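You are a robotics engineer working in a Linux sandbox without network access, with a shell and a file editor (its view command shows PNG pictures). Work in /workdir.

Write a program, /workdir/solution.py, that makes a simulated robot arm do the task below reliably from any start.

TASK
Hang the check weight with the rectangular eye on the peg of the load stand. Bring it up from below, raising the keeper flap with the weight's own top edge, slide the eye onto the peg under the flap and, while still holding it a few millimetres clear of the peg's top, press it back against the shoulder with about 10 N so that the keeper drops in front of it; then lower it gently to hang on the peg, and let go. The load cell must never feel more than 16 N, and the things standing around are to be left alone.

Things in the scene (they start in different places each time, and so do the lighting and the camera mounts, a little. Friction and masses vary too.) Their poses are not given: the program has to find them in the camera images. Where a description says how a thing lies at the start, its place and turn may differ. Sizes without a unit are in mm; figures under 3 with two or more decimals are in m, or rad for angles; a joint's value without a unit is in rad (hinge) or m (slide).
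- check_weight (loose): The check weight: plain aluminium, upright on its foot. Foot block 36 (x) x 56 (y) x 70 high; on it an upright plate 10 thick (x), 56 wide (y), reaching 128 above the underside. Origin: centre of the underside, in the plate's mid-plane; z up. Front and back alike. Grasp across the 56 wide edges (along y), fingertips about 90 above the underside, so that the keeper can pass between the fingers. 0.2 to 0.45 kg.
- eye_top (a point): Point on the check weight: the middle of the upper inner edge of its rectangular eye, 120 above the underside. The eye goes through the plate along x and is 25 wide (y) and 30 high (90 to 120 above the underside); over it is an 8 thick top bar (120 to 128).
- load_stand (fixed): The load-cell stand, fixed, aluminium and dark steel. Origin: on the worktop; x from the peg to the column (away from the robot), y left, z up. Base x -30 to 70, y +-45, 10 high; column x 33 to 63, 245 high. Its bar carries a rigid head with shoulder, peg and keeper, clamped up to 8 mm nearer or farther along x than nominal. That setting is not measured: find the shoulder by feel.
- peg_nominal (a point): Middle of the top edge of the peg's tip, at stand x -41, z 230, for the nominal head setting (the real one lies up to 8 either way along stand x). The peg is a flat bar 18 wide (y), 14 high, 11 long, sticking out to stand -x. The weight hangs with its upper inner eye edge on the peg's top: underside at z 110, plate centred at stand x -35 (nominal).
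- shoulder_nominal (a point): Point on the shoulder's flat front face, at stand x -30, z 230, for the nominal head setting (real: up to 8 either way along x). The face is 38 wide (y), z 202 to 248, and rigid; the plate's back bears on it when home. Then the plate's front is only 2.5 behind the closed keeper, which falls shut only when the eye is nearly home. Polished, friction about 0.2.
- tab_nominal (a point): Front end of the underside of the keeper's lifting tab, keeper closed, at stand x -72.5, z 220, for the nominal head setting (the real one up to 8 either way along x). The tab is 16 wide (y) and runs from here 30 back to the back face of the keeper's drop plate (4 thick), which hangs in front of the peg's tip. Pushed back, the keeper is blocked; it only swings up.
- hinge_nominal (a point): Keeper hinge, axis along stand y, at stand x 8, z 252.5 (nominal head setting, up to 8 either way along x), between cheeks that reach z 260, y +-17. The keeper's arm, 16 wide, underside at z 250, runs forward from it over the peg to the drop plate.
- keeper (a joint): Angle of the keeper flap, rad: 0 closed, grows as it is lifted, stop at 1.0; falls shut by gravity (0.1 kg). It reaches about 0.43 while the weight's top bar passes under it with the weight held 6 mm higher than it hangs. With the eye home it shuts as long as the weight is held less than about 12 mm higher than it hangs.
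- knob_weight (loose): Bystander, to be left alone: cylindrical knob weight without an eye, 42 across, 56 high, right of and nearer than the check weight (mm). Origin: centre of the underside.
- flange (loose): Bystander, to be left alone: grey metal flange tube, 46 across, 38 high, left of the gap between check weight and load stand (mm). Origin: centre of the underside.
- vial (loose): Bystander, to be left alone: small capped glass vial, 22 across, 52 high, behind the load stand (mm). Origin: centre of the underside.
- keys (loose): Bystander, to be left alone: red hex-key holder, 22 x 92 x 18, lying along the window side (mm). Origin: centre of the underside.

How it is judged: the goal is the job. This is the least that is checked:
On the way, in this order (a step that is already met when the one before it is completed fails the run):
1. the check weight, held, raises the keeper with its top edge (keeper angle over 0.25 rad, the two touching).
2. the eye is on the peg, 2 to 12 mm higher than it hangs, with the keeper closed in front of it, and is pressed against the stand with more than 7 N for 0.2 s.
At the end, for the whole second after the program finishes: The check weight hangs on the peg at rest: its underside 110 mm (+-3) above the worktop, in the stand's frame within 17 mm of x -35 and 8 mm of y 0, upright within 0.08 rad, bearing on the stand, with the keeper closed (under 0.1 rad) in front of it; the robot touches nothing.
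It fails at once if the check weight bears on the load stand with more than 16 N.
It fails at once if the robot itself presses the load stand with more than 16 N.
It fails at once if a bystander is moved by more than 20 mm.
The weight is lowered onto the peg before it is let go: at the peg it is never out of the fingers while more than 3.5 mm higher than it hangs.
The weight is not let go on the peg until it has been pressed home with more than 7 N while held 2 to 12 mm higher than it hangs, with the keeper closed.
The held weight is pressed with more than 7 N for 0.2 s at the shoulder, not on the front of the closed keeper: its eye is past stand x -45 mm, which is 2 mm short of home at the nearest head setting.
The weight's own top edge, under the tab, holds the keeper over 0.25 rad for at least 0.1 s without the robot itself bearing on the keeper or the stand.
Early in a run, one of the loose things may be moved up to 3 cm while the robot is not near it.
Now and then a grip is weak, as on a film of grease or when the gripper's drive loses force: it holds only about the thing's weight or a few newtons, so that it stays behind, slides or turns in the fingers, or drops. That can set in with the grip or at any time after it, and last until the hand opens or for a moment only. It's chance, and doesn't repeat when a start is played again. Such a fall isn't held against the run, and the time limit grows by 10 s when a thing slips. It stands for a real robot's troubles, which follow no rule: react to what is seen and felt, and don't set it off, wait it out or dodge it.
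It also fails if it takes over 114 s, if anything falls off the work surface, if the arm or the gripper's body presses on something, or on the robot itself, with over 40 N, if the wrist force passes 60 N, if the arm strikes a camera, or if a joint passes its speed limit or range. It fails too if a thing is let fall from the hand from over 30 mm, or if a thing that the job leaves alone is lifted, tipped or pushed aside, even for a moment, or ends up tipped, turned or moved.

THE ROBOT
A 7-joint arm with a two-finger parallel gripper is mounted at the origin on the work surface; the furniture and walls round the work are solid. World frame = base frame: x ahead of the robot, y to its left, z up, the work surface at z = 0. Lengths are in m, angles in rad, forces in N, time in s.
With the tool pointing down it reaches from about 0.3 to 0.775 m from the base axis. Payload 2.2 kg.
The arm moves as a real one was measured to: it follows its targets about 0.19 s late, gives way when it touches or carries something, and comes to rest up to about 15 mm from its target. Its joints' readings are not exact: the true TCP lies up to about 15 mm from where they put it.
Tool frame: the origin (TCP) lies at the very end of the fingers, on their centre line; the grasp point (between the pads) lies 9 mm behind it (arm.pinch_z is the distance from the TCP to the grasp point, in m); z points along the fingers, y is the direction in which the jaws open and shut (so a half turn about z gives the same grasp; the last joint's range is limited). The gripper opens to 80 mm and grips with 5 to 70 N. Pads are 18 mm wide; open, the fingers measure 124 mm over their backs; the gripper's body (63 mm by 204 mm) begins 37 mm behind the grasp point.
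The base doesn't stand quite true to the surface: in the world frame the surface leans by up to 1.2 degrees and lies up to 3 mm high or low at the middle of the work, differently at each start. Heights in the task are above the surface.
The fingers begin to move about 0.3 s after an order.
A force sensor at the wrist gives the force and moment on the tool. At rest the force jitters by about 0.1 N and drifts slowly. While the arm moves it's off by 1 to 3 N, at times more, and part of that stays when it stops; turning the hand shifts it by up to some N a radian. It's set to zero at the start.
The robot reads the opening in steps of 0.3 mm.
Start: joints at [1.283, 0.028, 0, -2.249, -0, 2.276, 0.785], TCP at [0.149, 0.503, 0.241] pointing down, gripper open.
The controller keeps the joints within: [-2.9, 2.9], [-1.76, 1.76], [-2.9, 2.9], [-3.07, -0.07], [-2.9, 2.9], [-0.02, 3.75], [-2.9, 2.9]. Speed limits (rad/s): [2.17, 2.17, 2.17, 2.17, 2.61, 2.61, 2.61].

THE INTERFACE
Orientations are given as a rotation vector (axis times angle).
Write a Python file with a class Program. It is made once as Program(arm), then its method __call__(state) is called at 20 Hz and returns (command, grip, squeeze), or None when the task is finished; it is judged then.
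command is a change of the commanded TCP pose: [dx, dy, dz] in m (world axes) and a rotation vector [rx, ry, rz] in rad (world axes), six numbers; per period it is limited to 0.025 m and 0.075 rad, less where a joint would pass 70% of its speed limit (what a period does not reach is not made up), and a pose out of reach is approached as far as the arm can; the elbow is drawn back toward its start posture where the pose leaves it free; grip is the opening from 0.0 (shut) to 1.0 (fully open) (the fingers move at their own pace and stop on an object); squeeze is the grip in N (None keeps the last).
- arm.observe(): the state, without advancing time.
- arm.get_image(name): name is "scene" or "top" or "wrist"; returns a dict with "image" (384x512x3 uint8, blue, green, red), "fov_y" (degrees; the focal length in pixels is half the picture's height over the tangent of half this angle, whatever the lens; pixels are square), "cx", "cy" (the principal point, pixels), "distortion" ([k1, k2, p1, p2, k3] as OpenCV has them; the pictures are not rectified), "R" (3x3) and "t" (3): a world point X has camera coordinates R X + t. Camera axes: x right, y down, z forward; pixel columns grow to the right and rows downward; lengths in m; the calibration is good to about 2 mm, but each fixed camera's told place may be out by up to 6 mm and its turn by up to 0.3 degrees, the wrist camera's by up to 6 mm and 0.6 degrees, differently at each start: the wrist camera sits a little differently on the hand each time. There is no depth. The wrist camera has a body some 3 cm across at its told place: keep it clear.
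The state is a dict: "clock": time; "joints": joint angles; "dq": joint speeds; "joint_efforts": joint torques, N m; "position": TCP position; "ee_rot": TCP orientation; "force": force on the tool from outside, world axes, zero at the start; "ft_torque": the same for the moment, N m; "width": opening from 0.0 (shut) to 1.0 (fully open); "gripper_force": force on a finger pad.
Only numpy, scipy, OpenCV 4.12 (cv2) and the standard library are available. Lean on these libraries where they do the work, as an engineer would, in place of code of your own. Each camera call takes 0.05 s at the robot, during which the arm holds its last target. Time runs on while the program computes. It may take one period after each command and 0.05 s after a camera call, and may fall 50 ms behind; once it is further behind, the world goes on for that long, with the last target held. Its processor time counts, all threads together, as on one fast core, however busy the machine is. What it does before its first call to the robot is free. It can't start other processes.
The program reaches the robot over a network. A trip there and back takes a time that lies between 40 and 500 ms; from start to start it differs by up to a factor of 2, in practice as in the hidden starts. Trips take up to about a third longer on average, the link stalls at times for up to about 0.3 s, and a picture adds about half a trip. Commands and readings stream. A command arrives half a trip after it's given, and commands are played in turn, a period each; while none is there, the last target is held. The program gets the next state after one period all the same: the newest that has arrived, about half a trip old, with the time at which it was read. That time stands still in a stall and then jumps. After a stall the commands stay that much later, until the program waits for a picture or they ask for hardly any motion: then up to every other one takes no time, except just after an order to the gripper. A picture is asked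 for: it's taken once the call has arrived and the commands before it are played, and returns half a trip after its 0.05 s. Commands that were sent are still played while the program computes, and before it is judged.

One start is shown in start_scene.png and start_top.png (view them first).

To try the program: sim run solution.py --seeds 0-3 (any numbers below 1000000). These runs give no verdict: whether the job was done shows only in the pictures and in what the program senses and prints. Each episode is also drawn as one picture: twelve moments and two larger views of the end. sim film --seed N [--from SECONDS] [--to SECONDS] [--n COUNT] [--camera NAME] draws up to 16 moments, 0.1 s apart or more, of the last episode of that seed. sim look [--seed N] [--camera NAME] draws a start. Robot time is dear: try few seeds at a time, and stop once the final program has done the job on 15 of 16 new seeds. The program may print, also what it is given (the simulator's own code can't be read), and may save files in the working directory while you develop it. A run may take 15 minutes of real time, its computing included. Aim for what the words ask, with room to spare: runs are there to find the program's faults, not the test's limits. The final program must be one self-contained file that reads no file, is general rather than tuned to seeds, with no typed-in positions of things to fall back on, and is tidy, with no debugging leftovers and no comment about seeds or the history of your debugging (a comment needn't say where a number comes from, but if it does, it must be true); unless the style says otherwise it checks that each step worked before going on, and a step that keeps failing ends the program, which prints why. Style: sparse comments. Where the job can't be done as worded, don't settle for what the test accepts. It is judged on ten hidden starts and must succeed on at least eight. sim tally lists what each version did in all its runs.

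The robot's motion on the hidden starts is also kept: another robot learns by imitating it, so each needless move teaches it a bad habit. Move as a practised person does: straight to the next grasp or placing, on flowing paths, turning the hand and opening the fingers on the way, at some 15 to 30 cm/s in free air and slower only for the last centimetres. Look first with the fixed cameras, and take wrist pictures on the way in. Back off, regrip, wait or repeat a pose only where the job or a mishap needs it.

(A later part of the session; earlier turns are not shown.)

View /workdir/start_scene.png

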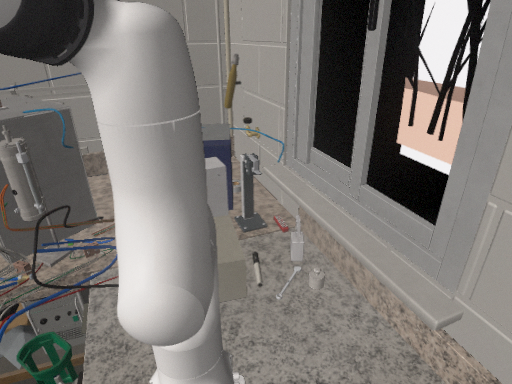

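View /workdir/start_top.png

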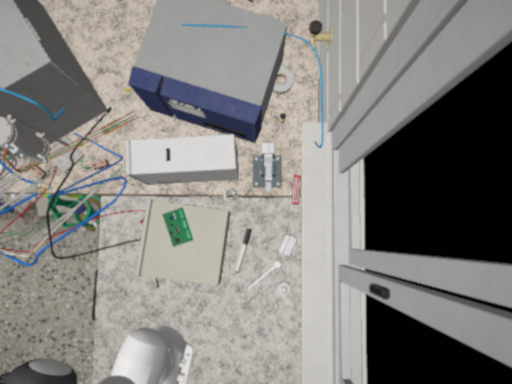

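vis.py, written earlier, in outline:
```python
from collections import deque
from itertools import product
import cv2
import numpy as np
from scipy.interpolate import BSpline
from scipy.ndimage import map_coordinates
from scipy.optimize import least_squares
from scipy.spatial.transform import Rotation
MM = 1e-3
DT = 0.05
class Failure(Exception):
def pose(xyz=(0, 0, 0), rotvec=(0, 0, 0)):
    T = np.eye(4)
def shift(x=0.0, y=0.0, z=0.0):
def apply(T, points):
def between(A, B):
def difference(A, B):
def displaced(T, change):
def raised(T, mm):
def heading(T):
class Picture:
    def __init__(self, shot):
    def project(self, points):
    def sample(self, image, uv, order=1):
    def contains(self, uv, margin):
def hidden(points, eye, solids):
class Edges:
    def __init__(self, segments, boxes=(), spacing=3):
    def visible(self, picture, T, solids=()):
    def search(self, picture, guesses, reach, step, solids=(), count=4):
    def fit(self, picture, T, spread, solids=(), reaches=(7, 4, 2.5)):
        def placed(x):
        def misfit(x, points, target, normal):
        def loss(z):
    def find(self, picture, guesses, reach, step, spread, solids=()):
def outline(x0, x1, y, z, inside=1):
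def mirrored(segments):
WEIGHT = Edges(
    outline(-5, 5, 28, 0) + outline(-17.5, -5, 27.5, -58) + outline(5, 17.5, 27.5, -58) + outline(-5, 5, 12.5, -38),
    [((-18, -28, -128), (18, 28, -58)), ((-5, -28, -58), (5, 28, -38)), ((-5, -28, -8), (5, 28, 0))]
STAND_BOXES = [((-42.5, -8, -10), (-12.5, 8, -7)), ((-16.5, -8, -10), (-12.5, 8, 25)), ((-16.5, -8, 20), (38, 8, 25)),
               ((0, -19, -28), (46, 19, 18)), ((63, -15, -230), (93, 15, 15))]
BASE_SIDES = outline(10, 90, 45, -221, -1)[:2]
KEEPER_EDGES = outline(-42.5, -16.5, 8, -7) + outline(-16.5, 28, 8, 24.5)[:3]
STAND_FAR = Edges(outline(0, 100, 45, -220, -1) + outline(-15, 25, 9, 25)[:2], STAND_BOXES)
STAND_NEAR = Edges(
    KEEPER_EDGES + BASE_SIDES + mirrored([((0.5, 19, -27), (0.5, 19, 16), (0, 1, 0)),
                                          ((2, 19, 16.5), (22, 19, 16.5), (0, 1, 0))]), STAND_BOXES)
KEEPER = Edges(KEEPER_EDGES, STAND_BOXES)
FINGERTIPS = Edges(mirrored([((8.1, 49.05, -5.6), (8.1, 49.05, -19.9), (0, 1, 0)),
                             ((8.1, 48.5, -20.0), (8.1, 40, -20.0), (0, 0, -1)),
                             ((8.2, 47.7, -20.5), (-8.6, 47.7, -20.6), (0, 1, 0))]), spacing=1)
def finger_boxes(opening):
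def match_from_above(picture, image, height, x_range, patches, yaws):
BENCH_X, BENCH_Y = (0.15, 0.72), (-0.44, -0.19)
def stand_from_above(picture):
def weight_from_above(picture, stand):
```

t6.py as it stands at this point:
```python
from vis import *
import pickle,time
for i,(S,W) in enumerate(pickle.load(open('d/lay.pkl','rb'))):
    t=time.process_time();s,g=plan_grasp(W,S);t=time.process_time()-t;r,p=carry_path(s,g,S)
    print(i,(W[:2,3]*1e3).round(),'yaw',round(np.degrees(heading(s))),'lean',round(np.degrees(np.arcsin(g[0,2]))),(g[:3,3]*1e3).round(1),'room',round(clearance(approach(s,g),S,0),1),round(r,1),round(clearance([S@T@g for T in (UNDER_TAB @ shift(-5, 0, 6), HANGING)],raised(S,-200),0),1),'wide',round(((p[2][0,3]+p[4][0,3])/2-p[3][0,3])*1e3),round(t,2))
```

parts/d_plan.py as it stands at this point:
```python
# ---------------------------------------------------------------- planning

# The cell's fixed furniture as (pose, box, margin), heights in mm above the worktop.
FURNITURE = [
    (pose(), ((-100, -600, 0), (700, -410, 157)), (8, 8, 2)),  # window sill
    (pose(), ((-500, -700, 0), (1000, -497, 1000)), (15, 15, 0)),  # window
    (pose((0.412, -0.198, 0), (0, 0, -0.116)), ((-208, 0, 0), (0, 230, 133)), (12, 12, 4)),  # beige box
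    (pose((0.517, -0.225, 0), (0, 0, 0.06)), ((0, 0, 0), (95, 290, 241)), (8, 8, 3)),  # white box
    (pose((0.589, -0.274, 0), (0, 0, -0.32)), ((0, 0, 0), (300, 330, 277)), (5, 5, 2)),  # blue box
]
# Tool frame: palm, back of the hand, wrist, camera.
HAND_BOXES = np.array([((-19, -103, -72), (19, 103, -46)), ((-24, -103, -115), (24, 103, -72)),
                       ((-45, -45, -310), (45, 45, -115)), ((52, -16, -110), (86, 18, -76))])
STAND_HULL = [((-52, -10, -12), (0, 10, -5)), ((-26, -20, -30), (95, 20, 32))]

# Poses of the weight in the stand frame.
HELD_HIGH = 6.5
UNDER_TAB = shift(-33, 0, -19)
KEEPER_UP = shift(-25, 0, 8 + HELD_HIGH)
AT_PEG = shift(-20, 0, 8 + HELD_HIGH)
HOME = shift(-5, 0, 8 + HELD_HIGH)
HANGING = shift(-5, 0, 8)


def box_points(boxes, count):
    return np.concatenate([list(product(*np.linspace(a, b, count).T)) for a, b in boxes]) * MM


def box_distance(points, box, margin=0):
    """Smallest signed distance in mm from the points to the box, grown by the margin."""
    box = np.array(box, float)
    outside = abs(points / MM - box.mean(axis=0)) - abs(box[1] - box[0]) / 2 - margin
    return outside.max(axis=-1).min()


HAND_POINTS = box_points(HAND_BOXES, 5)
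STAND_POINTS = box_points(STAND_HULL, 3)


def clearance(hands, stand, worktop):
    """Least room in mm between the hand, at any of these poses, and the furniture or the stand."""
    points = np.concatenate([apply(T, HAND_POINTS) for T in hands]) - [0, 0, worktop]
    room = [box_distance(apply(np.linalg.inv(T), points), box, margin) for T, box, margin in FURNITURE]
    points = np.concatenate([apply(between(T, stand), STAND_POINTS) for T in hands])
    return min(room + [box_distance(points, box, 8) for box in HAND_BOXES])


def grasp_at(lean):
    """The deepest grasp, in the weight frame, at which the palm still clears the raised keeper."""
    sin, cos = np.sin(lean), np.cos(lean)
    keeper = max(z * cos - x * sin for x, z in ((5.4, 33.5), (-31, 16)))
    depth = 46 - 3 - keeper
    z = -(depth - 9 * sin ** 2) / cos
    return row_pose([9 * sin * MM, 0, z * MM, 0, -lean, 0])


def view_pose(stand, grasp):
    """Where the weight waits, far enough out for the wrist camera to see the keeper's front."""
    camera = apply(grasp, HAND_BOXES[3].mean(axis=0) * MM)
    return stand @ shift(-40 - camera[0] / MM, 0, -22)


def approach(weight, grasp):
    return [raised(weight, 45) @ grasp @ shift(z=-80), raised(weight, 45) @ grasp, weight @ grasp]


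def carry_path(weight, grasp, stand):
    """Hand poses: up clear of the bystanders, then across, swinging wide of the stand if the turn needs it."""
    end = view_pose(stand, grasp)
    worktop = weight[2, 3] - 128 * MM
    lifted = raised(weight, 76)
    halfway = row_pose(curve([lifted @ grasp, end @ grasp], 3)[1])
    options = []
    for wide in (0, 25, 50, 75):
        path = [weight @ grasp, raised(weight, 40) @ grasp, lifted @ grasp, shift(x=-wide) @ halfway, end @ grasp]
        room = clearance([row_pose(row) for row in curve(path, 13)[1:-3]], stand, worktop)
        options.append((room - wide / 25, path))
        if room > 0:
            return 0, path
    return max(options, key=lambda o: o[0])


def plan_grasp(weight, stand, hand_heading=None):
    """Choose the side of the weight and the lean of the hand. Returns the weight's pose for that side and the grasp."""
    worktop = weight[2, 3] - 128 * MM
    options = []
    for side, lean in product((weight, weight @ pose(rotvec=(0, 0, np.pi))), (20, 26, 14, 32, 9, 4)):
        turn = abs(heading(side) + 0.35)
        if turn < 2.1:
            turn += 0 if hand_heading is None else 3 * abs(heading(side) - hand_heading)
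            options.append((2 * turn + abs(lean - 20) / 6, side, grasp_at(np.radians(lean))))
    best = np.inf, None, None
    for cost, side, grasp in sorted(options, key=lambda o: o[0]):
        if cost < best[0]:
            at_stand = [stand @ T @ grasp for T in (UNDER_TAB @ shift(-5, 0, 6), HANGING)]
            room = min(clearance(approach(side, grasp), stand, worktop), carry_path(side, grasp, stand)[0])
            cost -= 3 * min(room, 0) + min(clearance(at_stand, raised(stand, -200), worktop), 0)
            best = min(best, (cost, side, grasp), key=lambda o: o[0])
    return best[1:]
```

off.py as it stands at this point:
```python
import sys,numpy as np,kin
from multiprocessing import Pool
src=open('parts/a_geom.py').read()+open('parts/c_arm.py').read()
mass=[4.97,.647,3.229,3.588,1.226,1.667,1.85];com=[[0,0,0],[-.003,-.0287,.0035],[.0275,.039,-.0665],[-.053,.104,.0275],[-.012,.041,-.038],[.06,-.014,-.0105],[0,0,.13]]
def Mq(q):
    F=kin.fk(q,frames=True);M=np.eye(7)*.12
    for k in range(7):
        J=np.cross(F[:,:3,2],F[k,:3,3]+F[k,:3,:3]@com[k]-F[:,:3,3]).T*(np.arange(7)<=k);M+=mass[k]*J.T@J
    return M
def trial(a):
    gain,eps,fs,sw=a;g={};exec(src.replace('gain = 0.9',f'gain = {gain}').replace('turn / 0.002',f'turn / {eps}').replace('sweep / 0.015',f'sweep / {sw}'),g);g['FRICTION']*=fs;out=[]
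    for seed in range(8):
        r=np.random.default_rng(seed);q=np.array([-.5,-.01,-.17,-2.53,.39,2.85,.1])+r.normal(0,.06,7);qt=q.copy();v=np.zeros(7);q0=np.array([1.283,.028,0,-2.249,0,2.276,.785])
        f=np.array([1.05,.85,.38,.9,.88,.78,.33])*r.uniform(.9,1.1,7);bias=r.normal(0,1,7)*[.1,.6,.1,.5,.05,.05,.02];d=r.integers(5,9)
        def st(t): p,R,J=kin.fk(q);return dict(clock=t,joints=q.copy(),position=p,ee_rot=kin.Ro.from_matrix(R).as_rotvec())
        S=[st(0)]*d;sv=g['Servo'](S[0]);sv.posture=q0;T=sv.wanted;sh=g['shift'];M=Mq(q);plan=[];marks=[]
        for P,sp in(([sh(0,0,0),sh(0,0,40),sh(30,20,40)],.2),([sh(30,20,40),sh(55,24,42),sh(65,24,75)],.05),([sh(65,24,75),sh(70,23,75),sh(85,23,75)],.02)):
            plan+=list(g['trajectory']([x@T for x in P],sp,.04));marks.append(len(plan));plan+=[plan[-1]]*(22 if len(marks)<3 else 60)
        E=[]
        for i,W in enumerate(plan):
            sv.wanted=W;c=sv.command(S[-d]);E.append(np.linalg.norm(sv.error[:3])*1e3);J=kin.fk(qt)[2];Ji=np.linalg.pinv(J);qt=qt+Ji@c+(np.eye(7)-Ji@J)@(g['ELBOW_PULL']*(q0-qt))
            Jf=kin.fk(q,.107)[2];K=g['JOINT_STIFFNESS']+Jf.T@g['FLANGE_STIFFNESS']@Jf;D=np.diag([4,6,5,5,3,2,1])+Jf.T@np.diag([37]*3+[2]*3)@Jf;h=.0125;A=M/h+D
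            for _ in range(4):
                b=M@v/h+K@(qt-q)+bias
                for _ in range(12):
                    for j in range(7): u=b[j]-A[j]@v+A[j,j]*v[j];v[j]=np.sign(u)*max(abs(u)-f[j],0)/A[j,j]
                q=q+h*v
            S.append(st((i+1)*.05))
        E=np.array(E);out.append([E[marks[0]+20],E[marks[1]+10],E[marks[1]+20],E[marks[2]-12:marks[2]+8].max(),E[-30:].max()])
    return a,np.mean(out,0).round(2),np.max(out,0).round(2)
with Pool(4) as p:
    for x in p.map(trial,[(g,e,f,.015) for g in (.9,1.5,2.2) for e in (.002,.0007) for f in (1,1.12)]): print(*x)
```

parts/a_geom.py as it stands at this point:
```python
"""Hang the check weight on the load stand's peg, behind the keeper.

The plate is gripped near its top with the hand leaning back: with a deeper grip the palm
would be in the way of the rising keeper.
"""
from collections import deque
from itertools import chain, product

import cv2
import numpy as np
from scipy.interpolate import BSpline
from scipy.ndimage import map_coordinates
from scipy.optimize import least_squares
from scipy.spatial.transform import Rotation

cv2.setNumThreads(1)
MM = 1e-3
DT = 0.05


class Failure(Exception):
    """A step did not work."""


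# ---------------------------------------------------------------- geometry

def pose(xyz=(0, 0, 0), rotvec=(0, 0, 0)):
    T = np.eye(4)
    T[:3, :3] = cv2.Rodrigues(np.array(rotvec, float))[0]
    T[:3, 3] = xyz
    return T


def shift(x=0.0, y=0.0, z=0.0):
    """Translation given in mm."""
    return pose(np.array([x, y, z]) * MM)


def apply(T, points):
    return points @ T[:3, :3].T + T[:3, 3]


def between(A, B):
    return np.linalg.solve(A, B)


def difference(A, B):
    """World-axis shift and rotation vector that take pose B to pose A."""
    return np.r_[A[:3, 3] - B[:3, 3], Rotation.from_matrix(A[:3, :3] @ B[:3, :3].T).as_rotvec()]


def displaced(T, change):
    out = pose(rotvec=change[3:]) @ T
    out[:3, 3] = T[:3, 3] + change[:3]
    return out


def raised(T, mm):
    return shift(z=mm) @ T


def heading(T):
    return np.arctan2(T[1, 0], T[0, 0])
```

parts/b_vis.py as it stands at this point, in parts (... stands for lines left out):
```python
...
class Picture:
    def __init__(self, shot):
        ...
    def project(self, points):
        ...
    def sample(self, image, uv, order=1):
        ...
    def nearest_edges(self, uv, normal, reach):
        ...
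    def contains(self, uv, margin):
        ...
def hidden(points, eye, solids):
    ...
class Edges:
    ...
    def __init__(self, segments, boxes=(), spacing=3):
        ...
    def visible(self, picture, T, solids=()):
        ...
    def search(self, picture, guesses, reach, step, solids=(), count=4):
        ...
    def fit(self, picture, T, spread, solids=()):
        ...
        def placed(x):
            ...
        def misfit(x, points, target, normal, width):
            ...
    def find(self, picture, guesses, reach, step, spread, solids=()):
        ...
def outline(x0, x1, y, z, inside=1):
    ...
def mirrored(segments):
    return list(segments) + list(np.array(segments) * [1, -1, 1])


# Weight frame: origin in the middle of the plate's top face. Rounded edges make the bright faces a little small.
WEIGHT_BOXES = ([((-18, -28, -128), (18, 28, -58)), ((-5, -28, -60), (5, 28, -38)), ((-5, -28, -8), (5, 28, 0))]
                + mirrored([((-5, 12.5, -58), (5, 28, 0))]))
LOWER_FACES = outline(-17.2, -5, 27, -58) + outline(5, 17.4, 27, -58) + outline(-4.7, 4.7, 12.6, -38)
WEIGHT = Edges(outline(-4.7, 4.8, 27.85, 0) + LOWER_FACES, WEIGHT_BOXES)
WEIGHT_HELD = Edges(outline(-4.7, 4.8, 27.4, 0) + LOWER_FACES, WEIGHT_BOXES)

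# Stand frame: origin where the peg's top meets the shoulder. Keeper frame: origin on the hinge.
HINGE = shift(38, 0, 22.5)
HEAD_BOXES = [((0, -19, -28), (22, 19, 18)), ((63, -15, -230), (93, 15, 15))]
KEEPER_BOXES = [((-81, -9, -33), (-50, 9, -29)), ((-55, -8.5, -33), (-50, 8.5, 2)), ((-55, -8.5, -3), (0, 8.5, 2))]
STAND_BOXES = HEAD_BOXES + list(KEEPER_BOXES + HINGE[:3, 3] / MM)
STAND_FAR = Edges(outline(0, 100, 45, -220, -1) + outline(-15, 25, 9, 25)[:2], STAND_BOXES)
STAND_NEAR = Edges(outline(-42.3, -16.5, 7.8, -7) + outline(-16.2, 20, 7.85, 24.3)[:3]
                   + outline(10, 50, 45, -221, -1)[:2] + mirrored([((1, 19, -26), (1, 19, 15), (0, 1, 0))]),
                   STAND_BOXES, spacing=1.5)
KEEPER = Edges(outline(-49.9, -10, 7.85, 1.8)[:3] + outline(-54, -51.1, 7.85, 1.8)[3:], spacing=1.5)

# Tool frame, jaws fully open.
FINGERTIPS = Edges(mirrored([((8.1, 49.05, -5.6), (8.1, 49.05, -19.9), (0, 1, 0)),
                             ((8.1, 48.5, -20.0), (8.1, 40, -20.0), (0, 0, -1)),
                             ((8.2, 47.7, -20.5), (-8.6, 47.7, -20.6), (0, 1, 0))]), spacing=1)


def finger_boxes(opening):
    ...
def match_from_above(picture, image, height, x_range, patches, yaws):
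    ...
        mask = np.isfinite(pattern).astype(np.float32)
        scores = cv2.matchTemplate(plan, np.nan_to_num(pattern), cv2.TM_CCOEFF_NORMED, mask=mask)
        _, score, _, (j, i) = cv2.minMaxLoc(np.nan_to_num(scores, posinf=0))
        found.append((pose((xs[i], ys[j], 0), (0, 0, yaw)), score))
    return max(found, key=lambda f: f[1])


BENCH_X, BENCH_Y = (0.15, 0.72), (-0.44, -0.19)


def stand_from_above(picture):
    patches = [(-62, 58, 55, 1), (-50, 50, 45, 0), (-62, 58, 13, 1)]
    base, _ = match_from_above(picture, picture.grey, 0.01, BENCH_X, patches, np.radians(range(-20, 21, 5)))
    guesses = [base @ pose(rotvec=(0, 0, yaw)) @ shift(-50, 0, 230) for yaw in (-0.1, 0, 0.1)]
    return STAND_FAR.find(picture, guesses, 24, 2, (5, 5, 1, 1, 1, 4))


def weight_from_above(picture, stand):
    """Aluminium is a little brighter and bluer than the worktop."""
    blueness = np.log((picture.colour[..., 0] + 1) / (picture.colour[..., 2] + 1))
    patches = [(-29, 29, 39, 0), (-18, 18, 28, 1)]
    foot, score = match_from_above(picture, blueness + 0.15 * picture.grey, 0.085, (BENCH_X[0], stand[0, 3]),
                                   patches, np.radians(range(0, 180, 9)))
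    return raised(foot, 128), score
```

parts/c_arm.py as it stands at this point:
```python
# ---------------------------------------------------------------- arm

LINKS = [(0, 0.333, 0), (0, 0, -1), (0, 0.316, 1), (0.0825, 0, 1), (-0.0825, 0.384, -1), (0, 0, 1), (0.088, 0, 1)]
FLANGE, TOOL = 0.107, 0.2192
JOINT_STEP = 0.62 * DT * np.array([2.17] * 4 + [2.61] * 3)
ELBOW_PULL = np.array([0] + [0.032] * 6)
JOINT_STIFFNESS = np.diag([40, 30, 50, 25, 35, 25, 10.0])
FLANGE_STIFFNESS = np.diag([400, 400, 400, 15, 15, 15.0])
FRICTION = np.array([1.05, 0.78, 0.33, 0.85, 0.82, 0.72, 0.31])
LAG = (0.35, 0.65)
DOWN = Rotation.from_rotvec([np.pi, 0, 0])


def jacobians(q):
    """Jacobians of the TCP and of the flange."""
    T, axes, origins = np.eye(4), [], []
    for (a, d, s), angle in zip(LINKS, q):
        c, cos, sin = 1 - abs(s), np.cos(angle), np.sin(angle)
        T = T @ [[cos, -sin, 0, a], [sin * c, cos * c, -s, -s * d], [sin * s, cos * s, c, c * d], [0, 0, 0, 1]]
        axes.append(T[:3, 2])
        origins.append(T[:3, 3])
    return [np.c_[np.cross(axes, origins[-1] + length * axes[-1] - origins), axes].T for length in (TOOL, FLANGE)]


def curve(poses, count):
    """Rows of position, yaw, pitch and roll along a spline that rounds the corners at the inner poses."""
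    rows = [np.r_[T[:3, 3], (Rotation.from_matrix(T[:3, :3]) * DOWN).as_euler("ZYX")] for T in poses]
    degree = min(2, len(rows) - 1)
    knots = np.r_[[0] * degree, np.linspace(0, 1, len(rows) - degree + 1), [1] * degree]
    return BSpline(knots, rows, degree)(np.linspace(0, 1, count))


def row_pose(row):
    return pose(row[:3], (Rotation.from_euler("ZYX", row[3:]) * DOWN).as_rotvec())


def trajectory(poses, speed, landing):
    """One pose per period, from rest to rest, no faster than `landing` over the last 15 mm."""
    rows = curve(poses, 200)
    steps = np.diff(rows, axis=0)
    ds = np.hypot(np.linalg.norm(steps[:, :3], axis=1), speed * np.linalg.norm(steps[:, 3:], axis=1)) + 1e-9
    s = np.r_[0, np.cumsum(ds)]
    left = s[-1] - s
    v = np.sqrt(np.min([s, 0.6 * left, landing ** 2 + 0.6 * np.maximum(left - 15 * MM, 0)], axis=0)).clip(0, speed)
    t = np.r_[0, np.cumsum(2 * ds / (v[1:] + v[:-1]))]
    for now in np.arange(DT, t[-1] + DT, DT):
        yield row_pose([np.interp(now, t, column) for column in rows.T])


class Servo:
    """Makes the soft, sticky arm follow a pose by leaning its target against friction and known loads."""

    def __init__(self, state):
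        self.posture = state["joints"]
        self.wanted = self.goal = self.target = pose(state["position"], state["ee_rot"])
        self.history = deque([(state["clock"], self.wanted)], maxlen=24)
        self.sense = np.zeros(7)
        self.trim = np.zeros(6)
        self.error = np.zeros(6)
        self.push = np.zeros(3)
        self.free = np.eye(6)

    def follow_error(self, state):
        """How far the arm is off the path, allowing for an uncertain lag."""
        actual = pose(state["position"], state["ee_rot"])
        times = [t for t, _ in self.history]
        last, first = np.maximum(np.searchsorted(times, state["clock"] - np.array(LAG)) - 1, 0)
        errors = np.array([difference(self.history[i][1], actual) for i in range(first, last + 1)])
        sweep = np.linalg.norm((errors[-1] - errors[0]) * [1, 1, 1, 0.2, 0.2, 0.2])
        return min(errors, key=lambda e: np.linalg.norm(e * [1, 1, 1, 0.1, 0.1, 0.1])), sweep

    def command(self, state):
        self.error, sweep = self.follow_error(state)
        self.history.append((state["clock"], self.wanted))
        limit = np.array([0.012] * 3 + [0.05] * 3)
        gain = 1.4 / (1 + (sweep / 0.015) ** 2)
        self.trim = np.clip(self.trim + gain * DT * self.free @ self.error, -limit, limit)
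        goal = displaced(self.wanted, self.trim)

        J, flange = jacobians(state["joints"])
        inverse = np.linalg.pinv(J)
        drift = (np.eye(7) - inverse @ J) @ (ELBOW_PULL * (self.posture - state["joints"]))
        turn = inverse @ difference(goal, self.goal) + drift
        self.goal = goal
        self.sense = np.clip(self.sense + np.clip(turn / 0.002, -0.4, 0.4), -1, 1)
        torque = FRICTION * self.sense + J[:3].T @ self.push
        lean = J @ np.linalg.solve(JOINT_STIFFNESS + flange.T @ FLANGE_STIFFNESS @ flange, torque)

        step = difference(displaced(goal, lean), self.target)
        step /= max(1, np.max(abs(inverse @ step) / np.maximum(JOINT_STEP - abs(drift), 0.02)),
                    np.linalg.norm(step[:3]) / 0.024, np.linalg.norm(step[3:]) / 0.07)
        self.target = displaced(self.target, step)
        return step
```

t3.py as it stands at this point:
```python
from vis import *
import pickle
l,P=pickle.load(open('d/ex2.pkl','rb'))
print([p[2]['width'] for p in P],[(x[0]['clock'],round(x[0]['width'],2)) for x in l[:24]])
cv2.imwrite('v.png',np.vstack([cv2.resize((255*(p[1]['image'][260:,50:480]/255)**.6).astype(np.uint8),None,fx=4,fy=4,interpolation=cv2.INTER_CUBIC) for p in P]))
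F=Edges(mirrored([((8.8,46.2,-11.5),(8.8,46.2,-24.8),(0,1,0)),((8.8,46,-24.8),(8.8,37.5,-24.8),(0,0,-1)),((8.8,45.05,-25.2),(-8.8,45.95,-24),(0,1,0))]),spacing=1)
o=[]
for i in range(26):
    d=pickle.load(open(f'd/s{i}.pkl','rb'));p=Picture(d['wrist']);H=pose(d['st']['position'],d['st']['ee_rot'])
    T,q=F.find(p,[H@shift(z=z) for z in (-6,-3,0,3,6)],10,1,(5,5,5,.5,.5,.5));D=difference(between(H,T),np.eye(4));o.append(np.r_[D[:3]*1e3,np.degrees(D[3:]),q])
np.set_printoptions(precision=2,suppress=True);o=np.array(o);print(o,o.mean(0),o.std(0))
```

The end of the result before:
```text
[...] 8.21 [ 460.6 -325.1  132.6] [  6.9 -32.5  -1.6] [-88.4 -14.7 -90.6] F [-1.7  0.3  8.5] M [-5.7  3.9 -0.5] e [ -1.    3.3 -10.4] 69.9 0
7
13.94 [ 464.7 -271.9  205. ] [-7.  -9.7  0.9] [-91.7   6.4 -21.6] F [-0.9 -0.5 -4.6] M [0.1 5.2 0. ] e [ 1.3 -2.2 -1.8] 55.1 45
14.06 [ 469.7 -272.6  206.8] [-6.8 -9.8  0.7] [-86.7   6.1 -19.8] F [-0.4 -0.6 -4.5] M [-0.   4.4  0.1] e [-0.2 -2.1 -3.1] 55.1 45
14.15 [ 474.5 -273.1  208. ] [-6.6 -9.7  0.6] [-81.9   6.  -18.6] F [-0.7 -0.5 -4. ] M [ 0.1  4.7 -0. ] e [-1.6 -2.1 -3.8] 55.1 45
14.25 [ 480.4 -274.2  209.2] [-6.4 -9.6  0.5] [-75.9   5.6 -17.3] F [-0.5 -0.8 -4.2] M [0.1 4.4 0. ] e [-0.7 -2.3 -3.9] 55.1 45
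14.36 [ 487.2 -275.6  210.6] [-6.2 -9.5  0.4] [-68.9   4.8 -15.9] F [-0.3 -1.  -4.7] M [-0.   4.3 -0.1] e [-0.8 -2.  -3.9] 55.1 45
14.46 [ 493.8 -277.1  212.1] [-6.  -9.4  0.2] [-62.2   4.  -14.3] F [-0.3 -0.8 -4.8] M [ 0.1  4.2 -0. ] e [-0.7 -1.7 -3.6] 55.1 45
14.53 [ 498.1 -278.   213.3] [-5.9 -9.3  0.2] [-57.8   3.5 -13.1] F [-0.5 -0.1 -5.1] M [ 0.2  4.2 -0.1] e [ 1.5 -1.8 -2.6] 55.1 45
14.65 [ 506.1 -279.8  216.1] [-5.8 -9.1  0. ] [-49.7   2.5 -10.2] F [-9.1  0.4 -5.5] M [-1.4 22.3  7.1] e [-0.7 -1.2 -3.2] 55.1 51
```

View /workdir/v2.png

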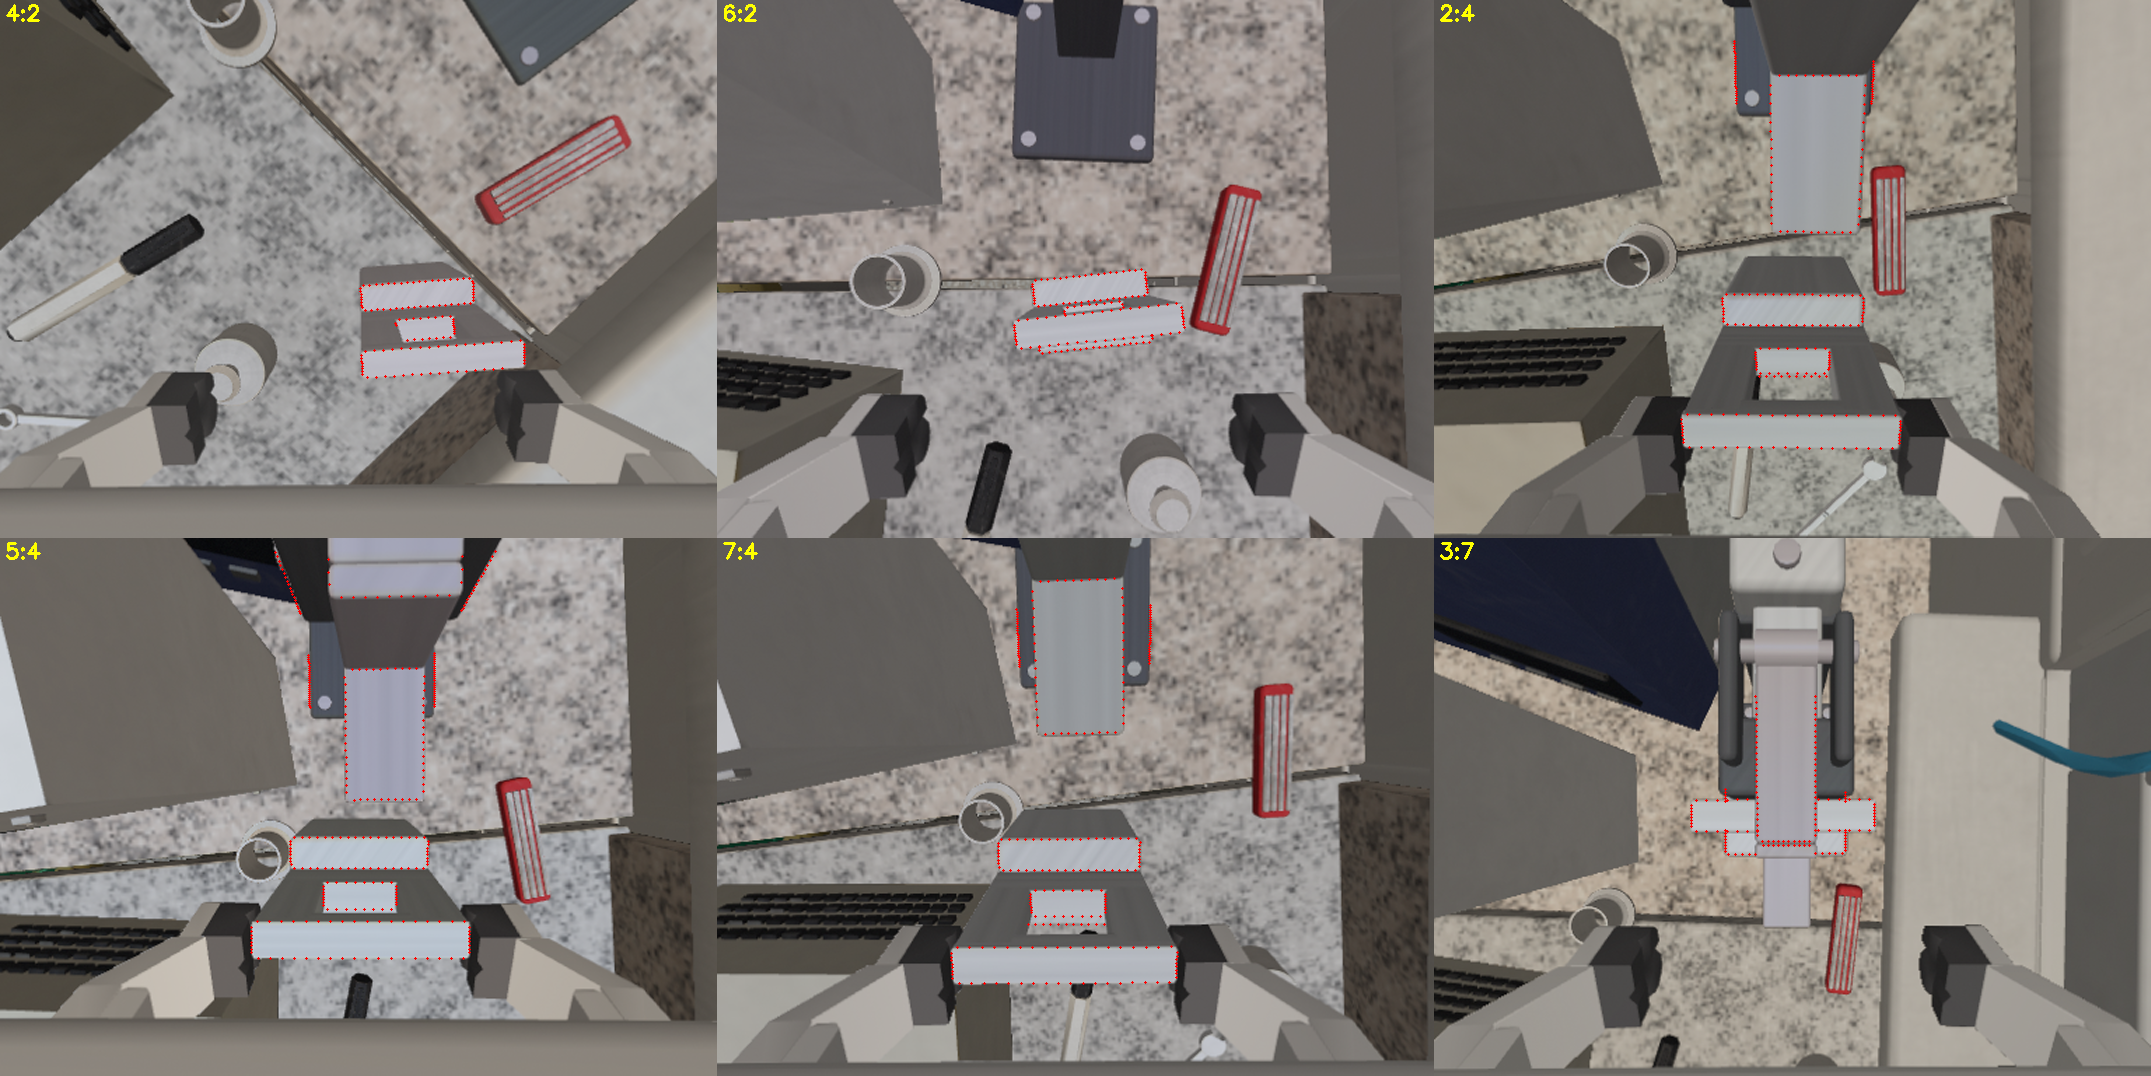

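```bash
cd /workdir; cat > parts/d_plan.py <<'E'
# ---------------------------------------------------------------- planning

# The cell's fixed furniture as (pose, box, wanted margin), heights in mm above the worktop.
FURNITURE = [
    (pose(), ((-100, -600, 0), (700, SILL_Y, 157)), (8, 8, 3)),  # window sill
    (pose(), ((-500, -700, 0), (1000, -497, 1000)), (15, 15, 15)),  # window
    (pose((0.412, -0.198, 0), (0, 0, -0.116)), ((-208, 0, 0), (0, 230, 133)), (10, 10, 4)),  # beige box
    (pose((0.517, -0.225, 0), (0, 0, 0.06)), ((0, 0, 0), (95, 290, 241)), (10, 10, 4)),  # white box
    (pose((0.589, -0.274, 0), (0, 0, -0.32)), ((0, 0, 0), (300, 330, 277)), (6, 6, 4)),  # blue box
]
STAND_HULL = [((-49, -8, -10), (0, 8, -7)), ((-23, -8, -10), (0, 8, 25)), ((-7, -19, -28), (93, 19, 30))]

# Tool frame: palm, back of the hand, wrist, camera.
HAND_BOXES = np.array([((-19, -103, -72), (19, 103, -46)), ((-23, -103, -112), (23, 103, -72)),
                       ((-45, -45, -310), (45, 45, -112)), ((53, -14, -109), (85, 18, -77))])
OPENING, PINCH_OPENING = 66, 24

# Poses of the weight in the stand frame.
HANGING = shift(-5, 0, 8)
HOME = raised(HANGING, 6.5)
AT_PEG = HOME @ shift(x=-15)
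KEEPER_UP = HOME @ shift(x=-20)
UNDER_TAB = shift(-30, 0, -14)
BEFORE_TAB = shift(-47, 0, -17)


def box_points(boxes, count):
    return np.concatenate([list(product(*np.linspace(a, b, count).T)) for a, b in boxes]) * MM


def box_distance(points, box, margin):
    """Smallest signed distance from the points to the box, in units of the margin."""
    box = np.array(box, float)
    outside = abs(points / MM - box.mean(axis=0)) - abs(box[1] - box[0]) / 2
    return (outside / margin).max(axis=-1).min()


HAND_POINTS = box_points(HAND_BOXES, 5)
STAND_POINTS = box_points(STAND_HULL, 3)
FOOT_POINTS = box_points([((-18, -28, 0), (18, 28, 0))], 2)


def grasp_at(lean):
    """The deepest grasp, in the weight frame, at which the palm still clears the raised keeper."""
    sin, cos = np.sin(lean), np.cos(lean)
    keeper = max(z * cos - x * sin for x, z in ((5.4, 33.5), (-31, 16)))
    depth = 46 - 3 - keeper
    return row_pose([9 * sin * MM, 0, -(depth - 9 * sin ** 2) / cos * MM, 0, -lean, 0])


def turned(T, yaw):
    return T @ pose(rotvec=(0, 0, yaw))


def hover(grasp_pose):
    return raised(grasp_pose, 58)


class Planner:
    """Chooses grasps and paths. Room is in units of the wanted margin: 0 is touching, 1 is enough."""

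    def __init__(self, cell, stand, bystanders):
        self.cell = cell
        self.stand = stand
        self.bystanders = apply(np.linalg.inv(cell), bystanders)

    def room(self, hands, opening=None, stand_too=True):
        outline = HAND_POINTS
        if opening:
            outline = np.r_[outline, np.array([(x, side * (opening / 2 + y), z) for x, side, (y, z) in
                                               product((-10, 10), (-1, 1), ((14, 0), (17, -25), (22, -36)))]) * MM]
        points = np.concatenate([apply(T, outline) for T in hands])
        room = [box_distance(apply(np.linalg.inv(self.cell @ T), points), *box) for T, *box in FURNITURE]
        if stand_too:
            points = np.concatenate([apply(between(T, self.stand), STAND_POINTS) for T in hands])
            room += [box_distance(points, box, 8) for box in HAND_BOXES]
        return min(*room, 1)

    def room_to_grasp(self, hand, opening):
        if abs(heading(hand) + 0.35) > 2.1:
            return -np.inf
        return self.room([hand, raised(hand, 30), hover(hand)], opening)

    def carry_path(self, weight, grasp):
        """Hand poses: up clear of the bystanders, then across to where the wrist camera is over the tab's tip."""
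        camera = apply(grasp, HAND_BOXES[3].mean(axis=0) * MM)
        end = self.stand @ shift(-36 - camera[0] / MM, 0, -20) @ grasp
        start = weight @ grasp
        halfway = row_pose(curve([raised(start, 78), end], 3)[1])
        options = []
        for wide in (0, 25, 50, 75):
            path = [start, raised(start, 45), raised(start, 78), shift(x=-wide) @ halfway, end]
            room = self.room([row_pose(row) for row in curve(path, 13)[4:-2]])
            options.append((room - wide / 500, path))
            if room == 1:
                break
        return max(options, key=itemgetter(0))[1]

    def hanging_grasp(self, weight, hand_heading=-0.35):
        """Returns the room, the weight's pose seen from the chosen side, and the grasp."""
        options = [(2 * abs(heading(side) - hand_heading) + abs(lean - 20) / 8, side, np.radians(lean))
                   for side, lean in product((weight, turned(weight, np.pi)), (20, 26, 14, 32, 9, 4))]
        best = np.inf, -np.inf, weight, None
        for cost, side, lean in sorted(options, key=itemgetter(0)):
            if cost >= best[0]:
                break
            grasp = grasp_at(lean)
            room = self.room_to_grasp(side @ grasp, OPENING)
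            later = self.room([self.stand @ T @ grasp for T in (BEFORE_TAB, HANGING)], stand_too=False)
            cost += 8 * (1 - room) + 10 * (room < 0.2) + 2 * (1 - later)
            best = min(best, (cost, room, side, grasp), key=itemgetter(0))
        return best[1:]

    def shifting_grasp(self, weight, hand_heading):
        """A grasp only good for moving the weight a little. Returns the room, the grasp and the opening."""
        options = [(row_pose([0, y * MM, -0.010, side * np.pi / 2, -lean, 0]), PINCH_OPENING, abs(y) / 15)
                   for y, side, lean in product((0, -10, 10), (-1, 1), (0, -0.15, 0.15, 0.35, 0.55))]
        options += [(row_pose([0, 0, -0.013, side, -lean, roll]), OPENING + 4, 3)
                    for side, lean, roll in product((0, np.pi), (0.3, 0.5, 0.7), (-0.2, 0, 0.2))]
        scored = []
        for grasp, opening, cost in options:
            room = self.room_to_grasp(weight @ grasp, opening)
            scored.append((cost + abs(heading(weight @ grasp) - hand_heading) - 8 * room, room, grasp, opening))
        return min(scored, key=itemgetter(0))[1:]

    def roomier_place(self, weight, grasp, opening):
        """The nearest free place at which a hanging grasp fits."""
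        bystanders = apply(self.cell, self.bystanders)
        moves = product((0, -15, -30, 15), (0, 15, 30, 45, -15, -30), (0, -0.4, 0.4, -0.8))
        best = 0.2, None
        for x, y, yaw in sorted(moves, key=lambda m: np.hypot(*m[:2]) + 40 * abs(m[2]))[1:]:
            way = [shift(x * k, y * k) @ turned(weight, yaw * k) for k in (0.5, 1)]
            free = all(box_distance(apply(np.linalg.inv(T), bystanders), ((-18, -28, -200), (18, 28, 0)), 12) > 1
                       for T in way)
            across = apply(between(self.cell, way[1]), FOOT_POINTS)[:, 1] / MM
            if free and SILL_Y + 10 < across.min() and across.max() < -240 \
                    and self.room_to_grasp(way[1] @ grasp, opening) > 0.5:
                best = max(best, (self.hanging_grasp(way[1])[0], way[1]), key=itemgetter(0))
                if best[0] > 0.8:
                    break
        return best[1]


E
python3 - <<'E'
s=open('parts/a_geom.py').read().replace("chain, product\n","chain, product\nfrom operator import itemgetter\n");open('parts/a_geom.py','w').write(s)
s=open('parts/b_vis.py').read()
s=s.replace("WEIGHT_HELD = Edges(outline(-4.7, 4.8, 27.4, 0) + LOWER_FACES, WEIGHT_BOXES)\n","").replace("outline(-49.9, -10,","outline(-49.9, -20,")
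s=s.replace("STAND_NEAR = ","STAND_BASE = Edges(outline(0, 100, 45, -222, -1), STAND_BOXES)\nSTAND_NEAR = ")
s=s.replace("# Tool frame, jaws","""# Cell frame: the world frame, corrected so that the worktop and the furniture lie where they should.
BENCH_X, BENCH_Y = (0.15, 0.72), (-0.44, -0.19)
SILL_Y = -410
SILL = Edges([((200, SILL_Y, 145), (450, SILL_Y, 145), (0, -1, 0))])

# Tool frame, jaws""").replace("BENCH_X, BENCH_Y = (0.15, 0.72), (-0.44, -0.19)\n\n\ndef stand","def stand")
s=s[:s.index("def weight_from_above")]+'''def loose_things_from_above(picture, stand):
    """The weight's pose and match, and points on the bystanders near it (knob weight and key holder)."""
    blue, green, red = np.log(picture.colour + 1).transpose(2, 0, 1)
    metal = blue - red + 0.15 * picture.grey  # a little bluer and brighter than the worktop
    foot, match = match_from_above(picture, metal, 0.085, (BENCH_X[0], stand[0, 3]),
                                   [(-29, 29, 39, 0), (-18, 18, 28, 1)], np.radians(range(0, 180, 9)))
    knob, _ = match_from_above(picture, metal, 0.04, (0.1, foot[0, 3] - 0.04),
                               [(-29, 29, 29, 0), (-20, 20, 12, 1), (-12, 12, 20, 1)], [0])
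    rim = [(knob @ pose(rotvec=(0, 0, a)) @ shift(x=21))[:3, 3] for a in np.arange(0, 6.2, 0.4)]
    bench = np.array(list(product(np.arange(*BENCH_X, 0.005), np.arange(*BENCH_Y, 0.005), [0.018])))
    keys = bench[picture.sample(red - green, picture.project(bench)) > 0.3]
    return raised(foot, 128), match, np.r_[rim, keys]


'''
open('parts/b_vis.py','w').write(s)
s=open('parts/c_arm.py').read()
s=s.replace("LAG =","EXCESS_DAMPING = np.array([0, 3, 0, 2.5, -0.5, -0.5, 0])\nLAG =").replace("torque = FRICTION * self.sense + J","torque = FRICTION * self.sense + EXCESS_DAMPING * np.clip(turn / DT, -0.5, 0.5) + J")
open('parts/c_arm.py','w').write(s)
E
cat parts/{a_geom,b_vis,c_arm,d_plan}.py > vis.py; cat > t6.py <<'E'
from vis import *
import pickle,time,collections
r=np.random.default_rng(0);C=collections.Counter();ims=[]
for i in range(26):
    d=pickle.load(open(f'd/s{i}.pkl','rb'));p=Picture(d['top']);S,_=stand_from_above(p);W,_,B=loose_things_from_above(p,S);c,q=SILL.find(p,[pose()],14,2,(.1,5,.1,.01,.01,.01))
    print(i,round(c[1,3]*1e3,1),round(q,2));pl=Planner(shift(y=c[1,3]/MM),S,B)
    im=cv2.resize(d['top']['image'][150:320,220:320],None,fx=2.2,fy=2.2,interpolation=cv2.INTER_CUBIC)
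    for u in p.project(np.r_[B,apply(c,SILL.points)]): cv2.circle(im,((u-[220,150]+.5)*2.2).astype(int),1,(255,0,0),-1)
    ims.append(im)
    for a in np.arange(8)*np.pi/4:
        w=turned(shift(24*np.cos(a),24*np.sin(a))@W,r.normal(0,.08));t=time.process_time();h=heading(pl.hanging_grasp(W)[1]);room,s,g=pl.hanging_grasp(w,h)
        if room>=.2: C['direct']+=1;C['flip']+=abs(heading(s)-h)>1;C[round(np.degrees(np.arcsin(g[0,2])))]+=1;continue
        r2,g,o=pl.shifting_grasp(w,h);P=pl.roomier_place(w,g,o);C['shift' if r2>0 and P is not None else 'none']+=1
        print('   ',(between(S,w)[:2,3]*1e3).round(),round((w[1,3]-c[1,3])*1e3),round(np.degrees(h)),round(room,1),'->',round(r2,1),o,np.degrees(curve([w@g]*2,2)[0,3:]).round(),None if P is None else (difference(P,w)*[1e3,1e3,0,0,0,57]).round()[[0,1,5]],round(time.process_time()-t,2))
print(C)
ims.append(im*0);cv2.imwrite('v.png',np.vstack([np.hstack(ims[i:i+9]) for i in (0,9,18)]))
E
OPENBLAS_NUM_THREADS=1 python3 t6.py
```

View /workdir/v.png

```text
0 -1.9 1.0
    [-137.  -43.] -326 -81 -0.7 -> 1 24 [10. -9.  0.] [  0.   0. -23.] 0.18
    [-140.  -61.] -343 -81 0.0 -> 1 24 [13. -9. -0.] [-15.   0.   0.] 0.09
1 5.6 1.0
    [-170.  -60.] -373 45 -0.6 -> 1 24 [-46.  -9.  -0.] [ 0. 15.  0.] 0.12
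    [-155.  -70.] -380 45 -1.9 -> 1 24 [-51.   0.  -0.] [ 0. 15. 23.] 0.12
    [-137.  -67.] -373 45 -1.2 -> 0.2 24 [-48.  -9.  -0.] [-15.  15.   0.] 0.13
2 -0.7 1.0
    [-137.   39.] -269 -81 -0.1 -> 1 24 [ 11. -20.   0.] [  0. -15.   0.] 0.07
3 -7.6 1.0
4 4.7 1.0
    [-119.  -98.] -375 -135 -0.8 -> 1 24 [-46.  -9.   0.] [-15.  15.   0.] 0.12
    [-166. -106.] -375 -135 -0.9 -> 1 24 [-48.  -9.   0.] [ 0. 15. 23.] 0.16
    [-156. -122.] -392 -135 -2.9 -> -0.2 24 [-46.  -9.  -0.] [ 0. 45.  0.] 0.17
    [-138. -126.] -399 -135 -3.5 -> -1.0 24 [-41. -20.   0.] [  0.  45. -23.] 0.29
    [-123. -116.] -392 -135 -2.4 -> -0.6 24 [-38.  -9.  -0.] [ 0. 30.  0.] 0.12
5 -2.3 1.0
    [-216. -104.] -370 -45 -0.6 -> 1 24 [-128.    0.   -0.] [ 0. 15.  0.] 0.09
    [-200.  -96.] -363 -45 -0.1 -> 1 24 [-126.    0.   -0.] [ 0. 15.  0.] 0.09
6 -3.6 1.0
    [-89.  -3.] -310 0 -0.9 -> 0.3 24 [-82. -20.   0.] [-30.   0.  23.] 0.2
    [-95. -21.] -327 0 -0.6 -> 0.7 70 [  2. -29. -11.] [-15.   0. -23.] 0.2
7 -4.3 1.0
8 -5.0 1.0
    [-104.  -42.] -331 36 -0.2 -> 1 70 [ 38. -29. -11.] [  0.   0. -23.] 0.13
    [-109.  -24.] -314 36 -0.5 -> 1 24 [-55. -32.  -0.] [ 0.  0. 23.] 0.14
9 1.4 1.0
10 -0.3 1.0
11 -0.0 1.0
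12 5.0 1.0
    [-156.  -60.] -376 -63 -0.1 -> 1.0 24 [32.  9. -0.] [ 0. 15.  0.] 0.07
    [-138.  -65.] -383 -63 -0.6 -> 0.3 70 [-64. -40. -11.] [-15.  15.   0.] 0.08
    [-122.  -56.] -376 -63 -1.0 -> 0.1 24 [22. -9.  0.] [  0.  15. -23.] 0.11
13 1.0 1.0
    [-120.   -1.] -321 27 -0.2 -> 1 70 [ 24. -17. -11.] [ 0. 15.  0.] 0.07
    [-103.    5.] -314 27 -0.2 -> 1 70 [ 28. -17. -11.] [ 0. 15.  0.] 0.07
14 5.0 1.0
    [-243.  -15.] -366 0 -1.2 -> 1 24 [-87.   0.  -0.] [ 0. 30.  0.] 0.22
    [-228.  -24.] -373 0 -1.7 -> 1 24 [-86. -32.  -0.] [ 0. 30.  0.] 0.15
    [-210.  -20.] -366 0 -1.2 -> 1 24 [-85.   0.  -0.] [ 0. 30.  0.] 0.21
15 -0.6 1.0
16 -5.6 1.0
17 -0.2 1.0
    [-175.  -73.] -383 -117 -0.5 -> 0.7 70 [-115.  -40.   11.] [ 0. 15.  0.] 0.08
    [-158.  -78.] -390 -117 -1.4 -> -0.2 70 [-115.  -40.   11.] [ 0. 15. 23.] 0.09
    [-141.  -70.] -383 -117 -0.5 -> 0.4 70 [-115.  -29.   11.] [-15.  15.   0.] 0.09
18 4.1 1.0
    [-115.  -76.] -344 -63 -0.8 -> 1 24 [28. -9. -0.] [  0.   0. -23.] 0.13
    [-125.  -61.] -327 -63 -0.6 -> 1 24 [25. -9. -0.] [  0.   0. -23.] 0.14
19 4.3 1.0
20 -8.2 1.0
    [-125.   31.] -321 -99 -0.2 -> 1 24 [-16.  -9.  -0.] [ 0.  0. 23.] 0.19
21 5.0 1.0
    [-174. -103.] -364 36 -0.6 -> 1 24 [-52.  -0.   0.] [ 0. 15.  0.] 0.08
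    [-156. -107.] -371 36 -1.2 -> 1 24 [-51.   0.   0.] [ 0. 30.  0.] 0.14
    [-140.  -97.] -364 36 -0.7 -> 1 24 [-55.   0.   0.] [ 0. 15.  0.] 0.08
22 -4.2 1.0
23 -0.8 0.98
24 4.3 1.0
    [-77. -26.] -330 -54 -0.3 -> 1 24 [-139.    9.   -0.] [-15.  15.   0.] 0.18
    [-118.  -43.] -347 -54 -0.1 -> 1 24 [33. -9.  0.] [ 0. 15.  0.] 0.07
    [-101.  -50.] -354 -54 -1.1 -> 0.5 24 [34. -9. -0.] [-15.   0.  23.] 0.16
    [-84. -43.] -347 -54 -1.1 -> -0.2 70 [-51. -40.  -0.] [ 0. 30.  0.] 0.14
25 -2.5 1.0
    [-90. -19.] -342 54 0.0 -> 1 24 [-39. -32.   0.] [ 0. 15.  0.] 0.12
Counter({'direct': 169, 20: 94, 'shift': 34, 9: 34, 4: 18, 14: 14, 32: 8, 'none': 5, 'flip': np.int64(1), 26: 1})
```

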